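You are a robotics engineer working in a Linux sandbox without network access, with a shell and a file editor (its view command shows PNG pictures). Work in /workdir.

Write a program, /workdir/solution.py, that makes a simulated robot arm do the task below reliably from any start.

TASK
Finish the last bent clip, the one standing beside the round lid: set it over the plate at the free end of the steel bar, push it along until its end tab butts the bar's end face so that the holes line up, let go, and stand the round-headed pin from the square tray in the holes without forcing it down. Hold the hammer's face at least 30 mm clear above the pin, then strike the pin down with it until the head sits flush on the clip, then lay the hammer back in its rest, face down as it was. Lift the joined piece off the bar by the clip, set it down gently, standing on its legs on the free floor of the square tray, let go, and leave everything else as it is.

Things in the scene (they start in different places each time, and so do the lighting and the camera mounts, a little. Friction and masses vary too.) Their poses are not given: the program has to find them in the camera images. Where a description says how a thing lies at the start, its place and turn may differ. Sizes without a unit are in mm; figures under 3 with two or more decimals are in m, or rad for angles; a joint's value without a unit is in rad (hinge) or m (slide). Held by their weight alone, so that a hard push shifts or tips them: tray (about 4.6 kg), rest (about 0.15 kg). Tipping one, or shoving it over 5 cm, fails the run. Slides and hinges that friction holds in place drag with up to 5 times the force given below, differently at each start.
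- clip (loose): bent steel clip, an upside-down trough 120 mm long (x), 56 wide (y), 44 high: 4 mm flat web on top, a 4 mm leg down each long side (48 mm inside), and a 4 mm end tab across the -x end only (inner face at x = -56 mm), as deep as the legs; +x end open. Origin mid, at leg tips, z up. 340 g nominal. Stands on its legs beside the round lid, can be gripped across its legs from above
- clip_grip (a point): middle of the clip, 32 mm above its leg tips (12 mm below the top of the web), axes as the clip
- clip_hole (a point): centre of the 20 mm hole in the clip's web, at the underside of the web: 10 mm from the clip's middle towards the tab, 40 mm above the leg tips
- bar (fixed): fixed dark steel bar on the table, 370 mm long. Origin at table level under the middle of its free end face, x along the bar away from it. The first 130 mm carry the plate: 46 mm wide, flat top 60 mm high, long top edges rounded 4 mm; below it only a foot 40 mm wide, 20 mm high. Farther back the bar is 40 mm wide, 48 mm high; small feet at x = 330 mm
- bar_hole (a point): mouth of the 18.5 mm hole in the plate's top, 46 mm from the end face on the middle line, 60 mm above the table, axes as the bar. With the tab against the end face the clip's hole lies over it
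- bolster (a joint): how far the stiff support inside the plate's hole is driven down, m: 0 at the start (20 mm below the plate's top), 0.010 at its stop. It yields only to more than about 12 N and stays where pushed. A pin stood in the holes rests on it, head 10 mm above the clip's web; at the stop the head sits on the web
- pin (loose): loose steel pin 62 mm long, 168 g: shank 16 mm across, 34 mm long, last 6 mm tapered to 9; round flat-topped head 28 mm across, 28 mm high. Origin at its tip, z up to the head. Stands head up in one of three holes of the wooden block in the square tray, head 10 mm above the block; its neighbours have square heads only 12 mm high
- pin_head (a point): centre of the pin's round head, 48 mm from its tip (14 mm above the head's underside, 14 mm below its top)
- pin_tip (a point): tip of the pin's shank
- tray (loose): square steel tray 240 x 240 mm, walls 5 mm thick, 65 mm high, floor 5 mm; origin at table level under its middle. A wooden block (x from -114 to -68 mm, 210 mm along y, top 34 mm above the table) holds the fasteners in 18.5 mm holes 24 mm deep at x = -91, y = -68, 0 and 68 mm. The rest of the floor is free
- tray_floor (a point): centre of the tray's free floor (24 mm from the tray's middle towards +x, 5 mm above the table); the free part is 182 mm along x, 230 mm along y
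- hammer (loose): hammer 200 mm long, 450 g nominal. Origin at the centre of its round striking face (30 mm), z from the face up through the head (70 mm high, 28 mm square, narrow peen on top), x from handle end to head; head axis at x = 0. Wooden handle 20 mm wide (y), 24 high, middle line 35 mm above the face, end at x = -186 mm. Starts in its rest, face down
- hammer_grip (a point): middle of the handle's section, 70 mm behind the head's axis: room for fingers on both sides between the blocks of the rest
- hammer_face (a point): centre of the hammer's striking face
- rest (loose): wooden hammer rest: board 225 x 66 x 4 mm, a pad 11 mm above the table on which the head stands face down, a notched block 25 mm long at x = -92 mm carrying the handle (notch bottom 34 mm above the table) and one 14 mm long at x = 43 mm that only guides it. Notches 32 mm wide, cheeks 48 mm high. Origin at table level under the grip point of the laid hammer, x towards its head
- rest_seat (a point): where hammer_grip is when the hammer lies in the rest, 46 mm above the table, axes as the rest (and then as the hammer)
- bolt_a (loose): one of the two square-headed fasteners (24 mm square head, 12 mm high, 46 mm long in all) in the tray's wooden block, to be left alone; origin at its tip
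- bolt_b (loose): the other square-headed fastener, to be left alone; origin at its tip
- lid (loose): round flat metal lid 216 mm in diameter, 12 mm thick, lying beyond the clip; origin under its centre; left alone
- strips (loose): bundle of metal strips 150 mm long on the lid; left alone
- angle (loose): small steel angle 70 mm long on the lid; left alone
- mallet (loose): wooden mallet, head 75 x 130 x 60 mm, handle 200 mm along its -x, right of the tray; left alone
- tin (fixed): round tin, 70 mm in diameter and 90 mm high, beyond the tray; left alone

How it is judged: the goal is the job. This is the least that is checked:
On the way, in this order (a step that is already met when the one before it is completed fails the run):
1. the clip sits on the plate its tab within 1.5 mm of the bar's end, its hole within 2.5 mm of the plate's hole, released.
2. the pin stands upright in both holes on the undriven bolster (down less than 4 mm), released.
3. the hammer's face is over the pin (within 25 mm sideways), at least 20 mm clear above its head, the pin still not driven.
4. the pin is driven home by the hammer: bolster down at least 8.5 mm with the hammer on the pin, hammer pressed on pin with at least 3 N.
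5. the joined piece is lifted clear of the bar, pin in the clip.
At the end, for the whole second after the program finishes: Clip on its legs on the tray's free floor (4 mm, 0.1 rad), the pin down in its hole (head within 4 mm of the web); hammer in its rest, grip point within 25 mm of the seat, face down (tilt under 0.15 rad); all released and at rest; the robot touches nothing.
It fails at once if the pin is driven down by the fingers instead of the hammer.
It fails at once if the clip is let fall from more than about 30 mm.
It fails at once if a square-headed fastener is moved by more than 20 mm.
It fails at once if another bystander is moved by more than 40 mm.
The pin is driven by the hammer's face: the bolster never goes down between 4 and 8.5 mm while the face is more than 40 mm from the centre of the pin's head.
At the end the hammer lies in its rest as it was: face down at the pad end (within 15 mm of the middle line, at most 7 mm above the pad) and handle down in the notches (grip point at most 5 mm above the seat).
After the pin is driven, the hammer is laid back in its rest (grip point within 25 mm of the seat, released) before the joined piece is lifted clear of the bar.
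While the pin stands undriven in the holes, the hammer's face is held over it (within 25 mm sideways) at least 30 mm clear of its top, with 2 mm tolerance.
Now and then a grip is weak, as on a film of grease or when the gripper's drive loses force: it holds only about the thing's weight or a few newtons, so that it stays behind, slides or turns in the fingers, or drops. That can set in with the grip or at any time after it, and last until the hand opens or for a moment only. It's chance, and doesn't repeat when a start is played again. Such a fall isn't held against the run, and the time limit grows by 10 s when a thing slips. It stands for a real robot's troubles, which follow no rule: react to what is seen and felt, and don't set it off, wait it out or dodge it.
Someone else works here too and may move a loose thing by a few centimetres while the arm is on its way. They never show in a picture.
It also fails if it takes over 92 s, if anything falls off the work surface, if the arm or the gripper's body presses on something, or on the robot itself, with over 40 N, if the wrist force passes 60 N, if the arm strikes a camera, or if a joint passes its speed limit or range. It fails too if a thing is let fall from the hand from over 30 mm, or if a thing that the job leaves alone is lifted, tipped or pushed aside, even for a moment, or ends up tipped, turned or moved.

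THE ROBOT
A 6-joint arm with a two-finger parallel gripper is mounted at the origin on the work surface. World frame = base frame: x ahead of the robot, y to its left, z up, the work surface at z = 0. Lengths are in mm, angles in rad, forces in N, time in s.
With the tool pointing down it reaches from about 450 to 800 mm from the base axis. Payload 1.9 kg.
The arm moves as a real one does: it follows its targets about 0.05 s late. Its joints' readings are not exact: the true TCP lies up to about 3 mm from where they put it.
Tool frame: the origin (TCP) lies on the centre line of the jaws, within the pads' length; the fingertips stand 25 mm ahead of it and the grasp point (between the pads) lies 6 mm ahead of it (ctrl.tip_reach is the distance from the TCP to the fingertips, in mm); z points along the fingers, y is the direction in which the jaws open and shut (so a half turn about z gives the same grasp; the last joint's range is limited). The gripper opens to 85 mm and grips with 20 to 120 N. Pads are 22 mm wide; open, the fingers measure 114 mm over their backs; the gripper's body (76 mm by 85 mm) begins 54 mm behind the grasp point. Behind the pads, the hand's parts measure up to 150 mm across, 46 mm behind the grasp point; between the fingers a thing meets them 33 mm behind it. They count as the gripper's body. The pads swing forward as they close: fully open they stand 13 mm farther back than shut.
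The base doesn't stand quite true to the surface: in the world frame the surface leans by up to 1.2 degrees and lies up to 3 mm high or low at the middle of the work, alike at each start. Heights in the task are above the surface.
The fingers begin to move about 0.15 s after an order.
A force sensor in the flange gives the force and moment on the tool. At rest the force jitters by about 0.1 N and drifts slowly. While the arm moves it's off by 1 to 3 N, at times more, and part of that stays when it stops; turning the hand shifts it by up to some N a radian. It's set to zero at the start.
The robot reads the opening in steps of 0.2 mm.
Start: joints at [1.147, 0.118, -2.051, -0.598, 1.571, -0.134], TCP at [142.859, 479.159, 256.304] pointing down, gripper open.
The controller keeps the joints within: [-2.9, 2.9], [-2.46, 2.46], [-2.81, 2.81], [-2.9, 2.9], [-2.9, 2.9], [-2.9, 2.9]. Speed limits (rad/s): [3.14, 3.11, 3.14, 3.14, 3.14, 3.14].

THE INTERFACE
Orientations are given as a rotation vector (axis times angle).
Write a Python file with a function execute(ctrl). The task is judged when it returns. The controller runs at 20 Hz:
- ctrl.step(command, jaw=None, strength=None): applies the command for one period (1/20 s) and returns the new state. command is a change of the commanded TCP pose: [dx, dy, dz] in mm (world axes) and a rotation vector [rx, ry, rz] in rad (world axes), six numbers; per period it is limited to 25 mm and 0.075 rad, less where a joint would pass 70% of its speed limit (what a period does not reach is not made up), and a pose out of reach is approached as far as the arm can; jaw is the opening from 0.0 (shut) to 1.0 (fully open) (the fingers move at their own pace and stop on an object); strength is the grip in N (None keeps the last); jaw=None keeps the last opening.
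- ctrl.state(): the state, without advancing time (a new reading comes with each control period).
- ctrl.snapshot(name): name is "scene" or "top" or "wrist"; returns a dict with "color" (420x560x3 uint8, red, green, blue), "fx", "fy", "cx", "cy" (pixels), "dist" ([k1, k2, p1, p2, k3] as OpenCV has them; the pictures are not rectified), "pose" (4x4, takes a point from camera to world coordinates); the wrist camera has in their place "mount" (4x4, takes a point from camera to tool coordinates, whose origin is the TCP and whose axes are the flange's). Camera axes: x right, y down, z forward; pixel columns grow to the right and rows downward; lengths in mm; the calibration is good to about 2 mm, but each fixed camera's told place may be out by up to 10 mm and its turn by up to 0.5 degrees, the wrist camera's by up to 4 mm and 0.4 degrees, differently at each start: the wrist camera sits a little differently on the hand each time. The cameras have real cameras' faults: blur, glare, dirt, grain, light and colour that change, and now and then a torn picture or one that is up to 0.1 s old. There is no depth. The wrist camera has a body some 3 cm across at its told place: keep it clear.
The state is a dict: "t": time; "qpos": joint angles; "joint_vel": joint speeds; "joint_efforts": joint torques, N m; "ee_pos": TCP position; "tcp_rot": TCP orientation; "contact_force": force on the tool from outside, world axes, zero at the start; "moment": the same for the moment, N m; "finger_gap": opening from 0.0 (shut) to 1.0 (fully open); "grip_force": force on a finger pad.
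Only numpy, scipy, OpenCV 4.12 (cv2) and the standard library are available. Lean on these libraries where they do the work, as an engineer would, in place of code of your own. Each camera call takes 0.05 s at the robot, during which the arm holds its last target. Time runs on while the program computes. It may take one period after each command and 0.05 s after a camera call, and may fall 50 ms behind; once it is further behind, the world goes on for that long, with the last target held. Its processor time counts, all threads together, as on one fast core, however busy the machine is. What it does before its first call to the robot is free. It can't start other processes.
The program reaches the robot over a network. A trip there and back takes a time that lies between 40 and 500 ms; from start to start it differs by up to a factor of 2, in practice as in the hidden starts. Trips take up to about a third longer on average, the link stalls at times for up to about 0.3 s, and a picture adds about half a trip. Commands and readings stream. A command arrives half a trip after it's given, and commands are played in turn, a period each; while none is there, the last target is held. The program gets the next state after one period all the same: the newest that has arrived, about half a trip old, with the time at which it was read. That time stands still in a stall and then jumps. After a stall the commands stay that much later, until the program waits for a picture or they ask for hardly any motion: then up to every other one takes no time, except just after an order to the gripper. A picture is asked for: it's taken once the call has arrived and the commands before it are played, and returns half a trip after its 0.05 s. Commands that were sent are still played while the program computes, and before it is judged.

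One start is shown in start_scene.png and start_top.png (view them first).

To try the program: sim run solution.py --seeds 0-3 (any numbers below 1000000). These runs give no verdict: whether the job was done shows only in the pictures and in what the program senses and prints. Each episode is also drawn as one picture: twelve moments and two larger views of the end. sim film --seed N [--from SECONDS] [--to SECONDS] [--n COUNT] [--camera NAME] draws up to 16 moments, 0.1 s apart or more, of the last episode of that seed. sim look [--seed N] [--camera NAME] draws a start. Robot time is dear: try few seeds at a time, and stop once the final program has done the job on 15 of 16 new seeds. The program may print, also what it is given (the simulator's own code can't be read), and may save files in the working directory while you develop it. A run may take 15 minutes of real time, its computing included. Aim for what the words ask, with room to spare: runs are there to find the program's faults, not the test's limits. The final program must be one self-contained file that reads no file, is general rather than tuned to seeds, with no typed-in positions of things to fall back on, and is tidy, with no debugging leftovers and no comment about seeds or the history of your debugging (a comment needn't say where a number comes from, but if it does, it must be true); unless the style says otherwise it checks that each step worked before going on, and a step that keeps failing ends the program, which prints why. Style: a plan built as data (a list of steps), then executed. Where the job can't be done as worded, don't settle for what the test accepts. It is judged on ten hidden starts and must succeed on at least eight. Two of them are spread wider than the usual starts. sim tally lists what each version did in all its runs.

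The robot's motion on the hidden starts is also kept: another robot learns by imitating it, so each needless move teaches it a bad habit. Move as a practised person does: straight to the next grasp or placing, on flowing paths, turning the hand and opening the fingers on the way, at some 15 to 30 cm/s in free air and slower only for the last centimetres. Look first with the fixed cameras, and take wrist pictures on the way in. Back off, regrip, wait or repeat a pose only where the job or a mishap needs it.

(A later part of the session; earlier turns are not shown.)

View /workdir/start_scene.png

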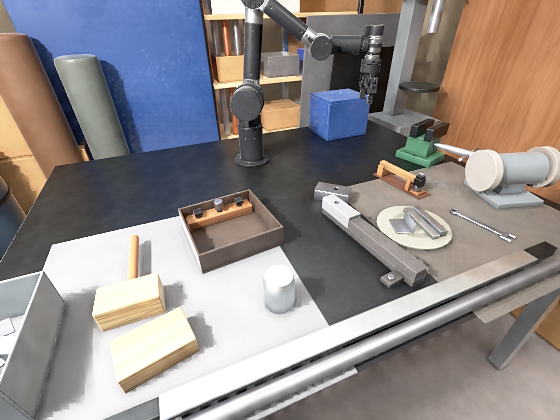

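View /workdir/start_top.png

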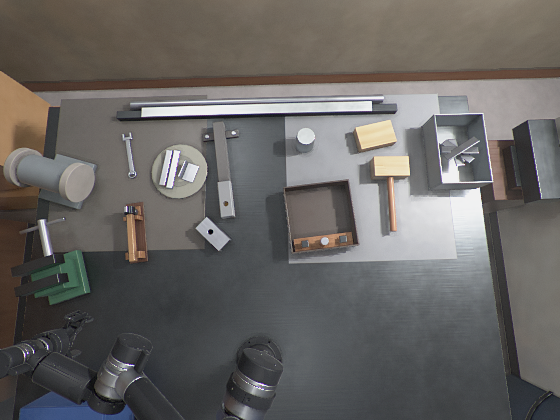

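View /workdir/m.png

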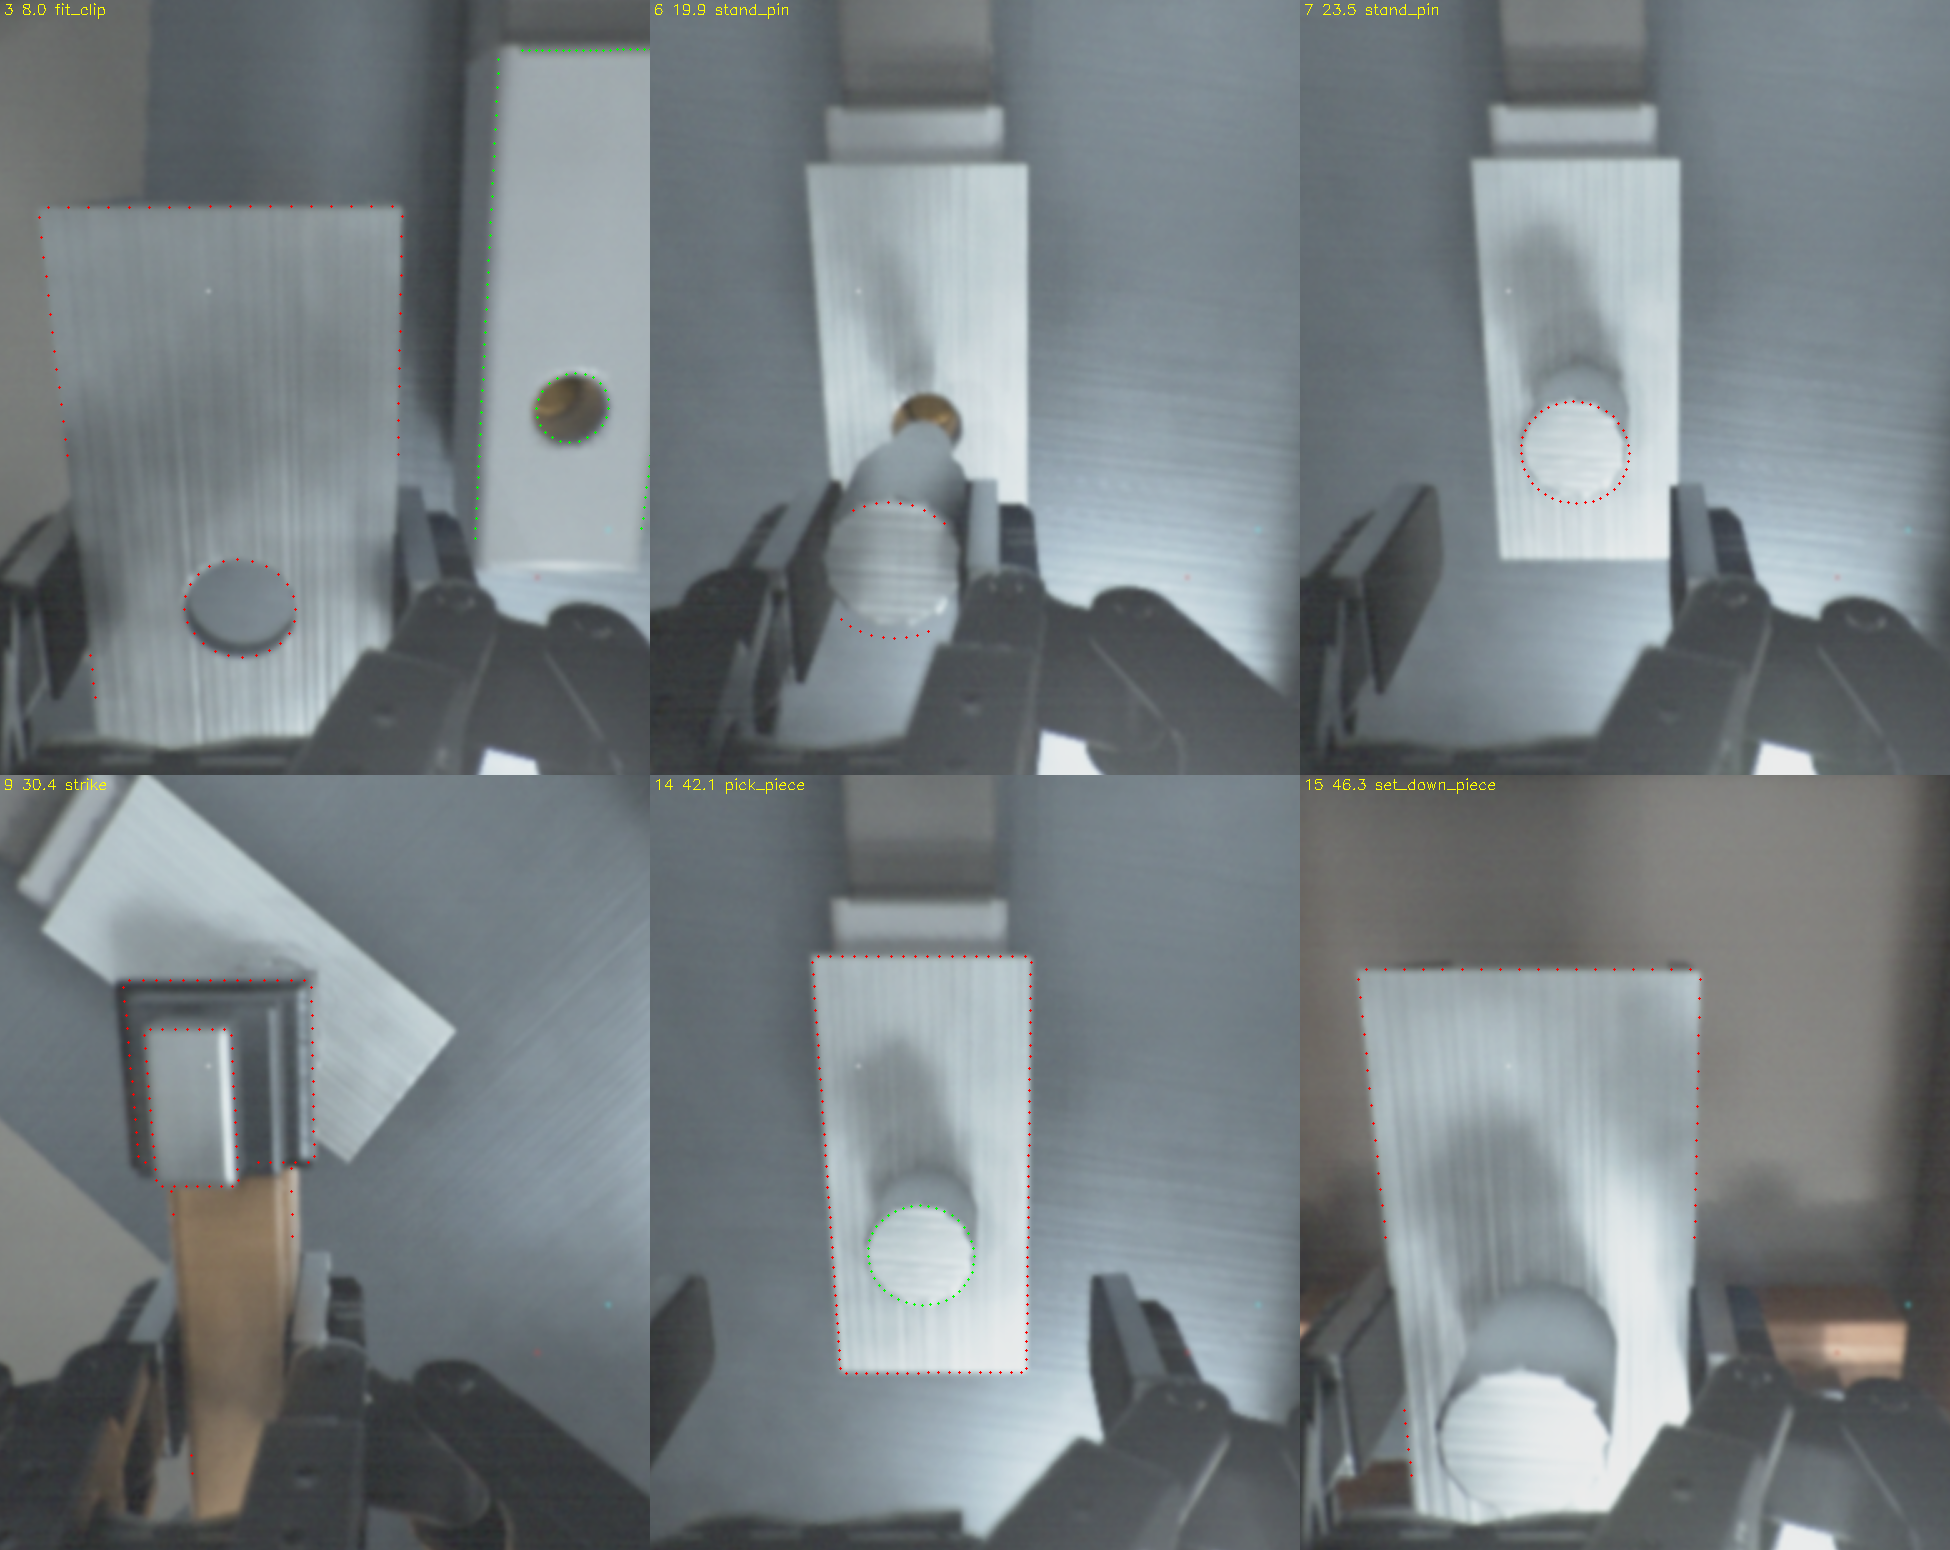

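```bash
cd /workdir; sim film --seed 1 --from 8.0 --to 12.5 --n 16 --camera wrist;  sim film --seed 1 --from 20.0 --to 22.6 --n 12 --camera wrist
```

```text
picture: /workdir/pics/part_0_1.png
picture: /workdir/pics/part_1_1.png
```

View /workdir/pics/part_0_1.png

View /workdir/pics/part_1_1.png

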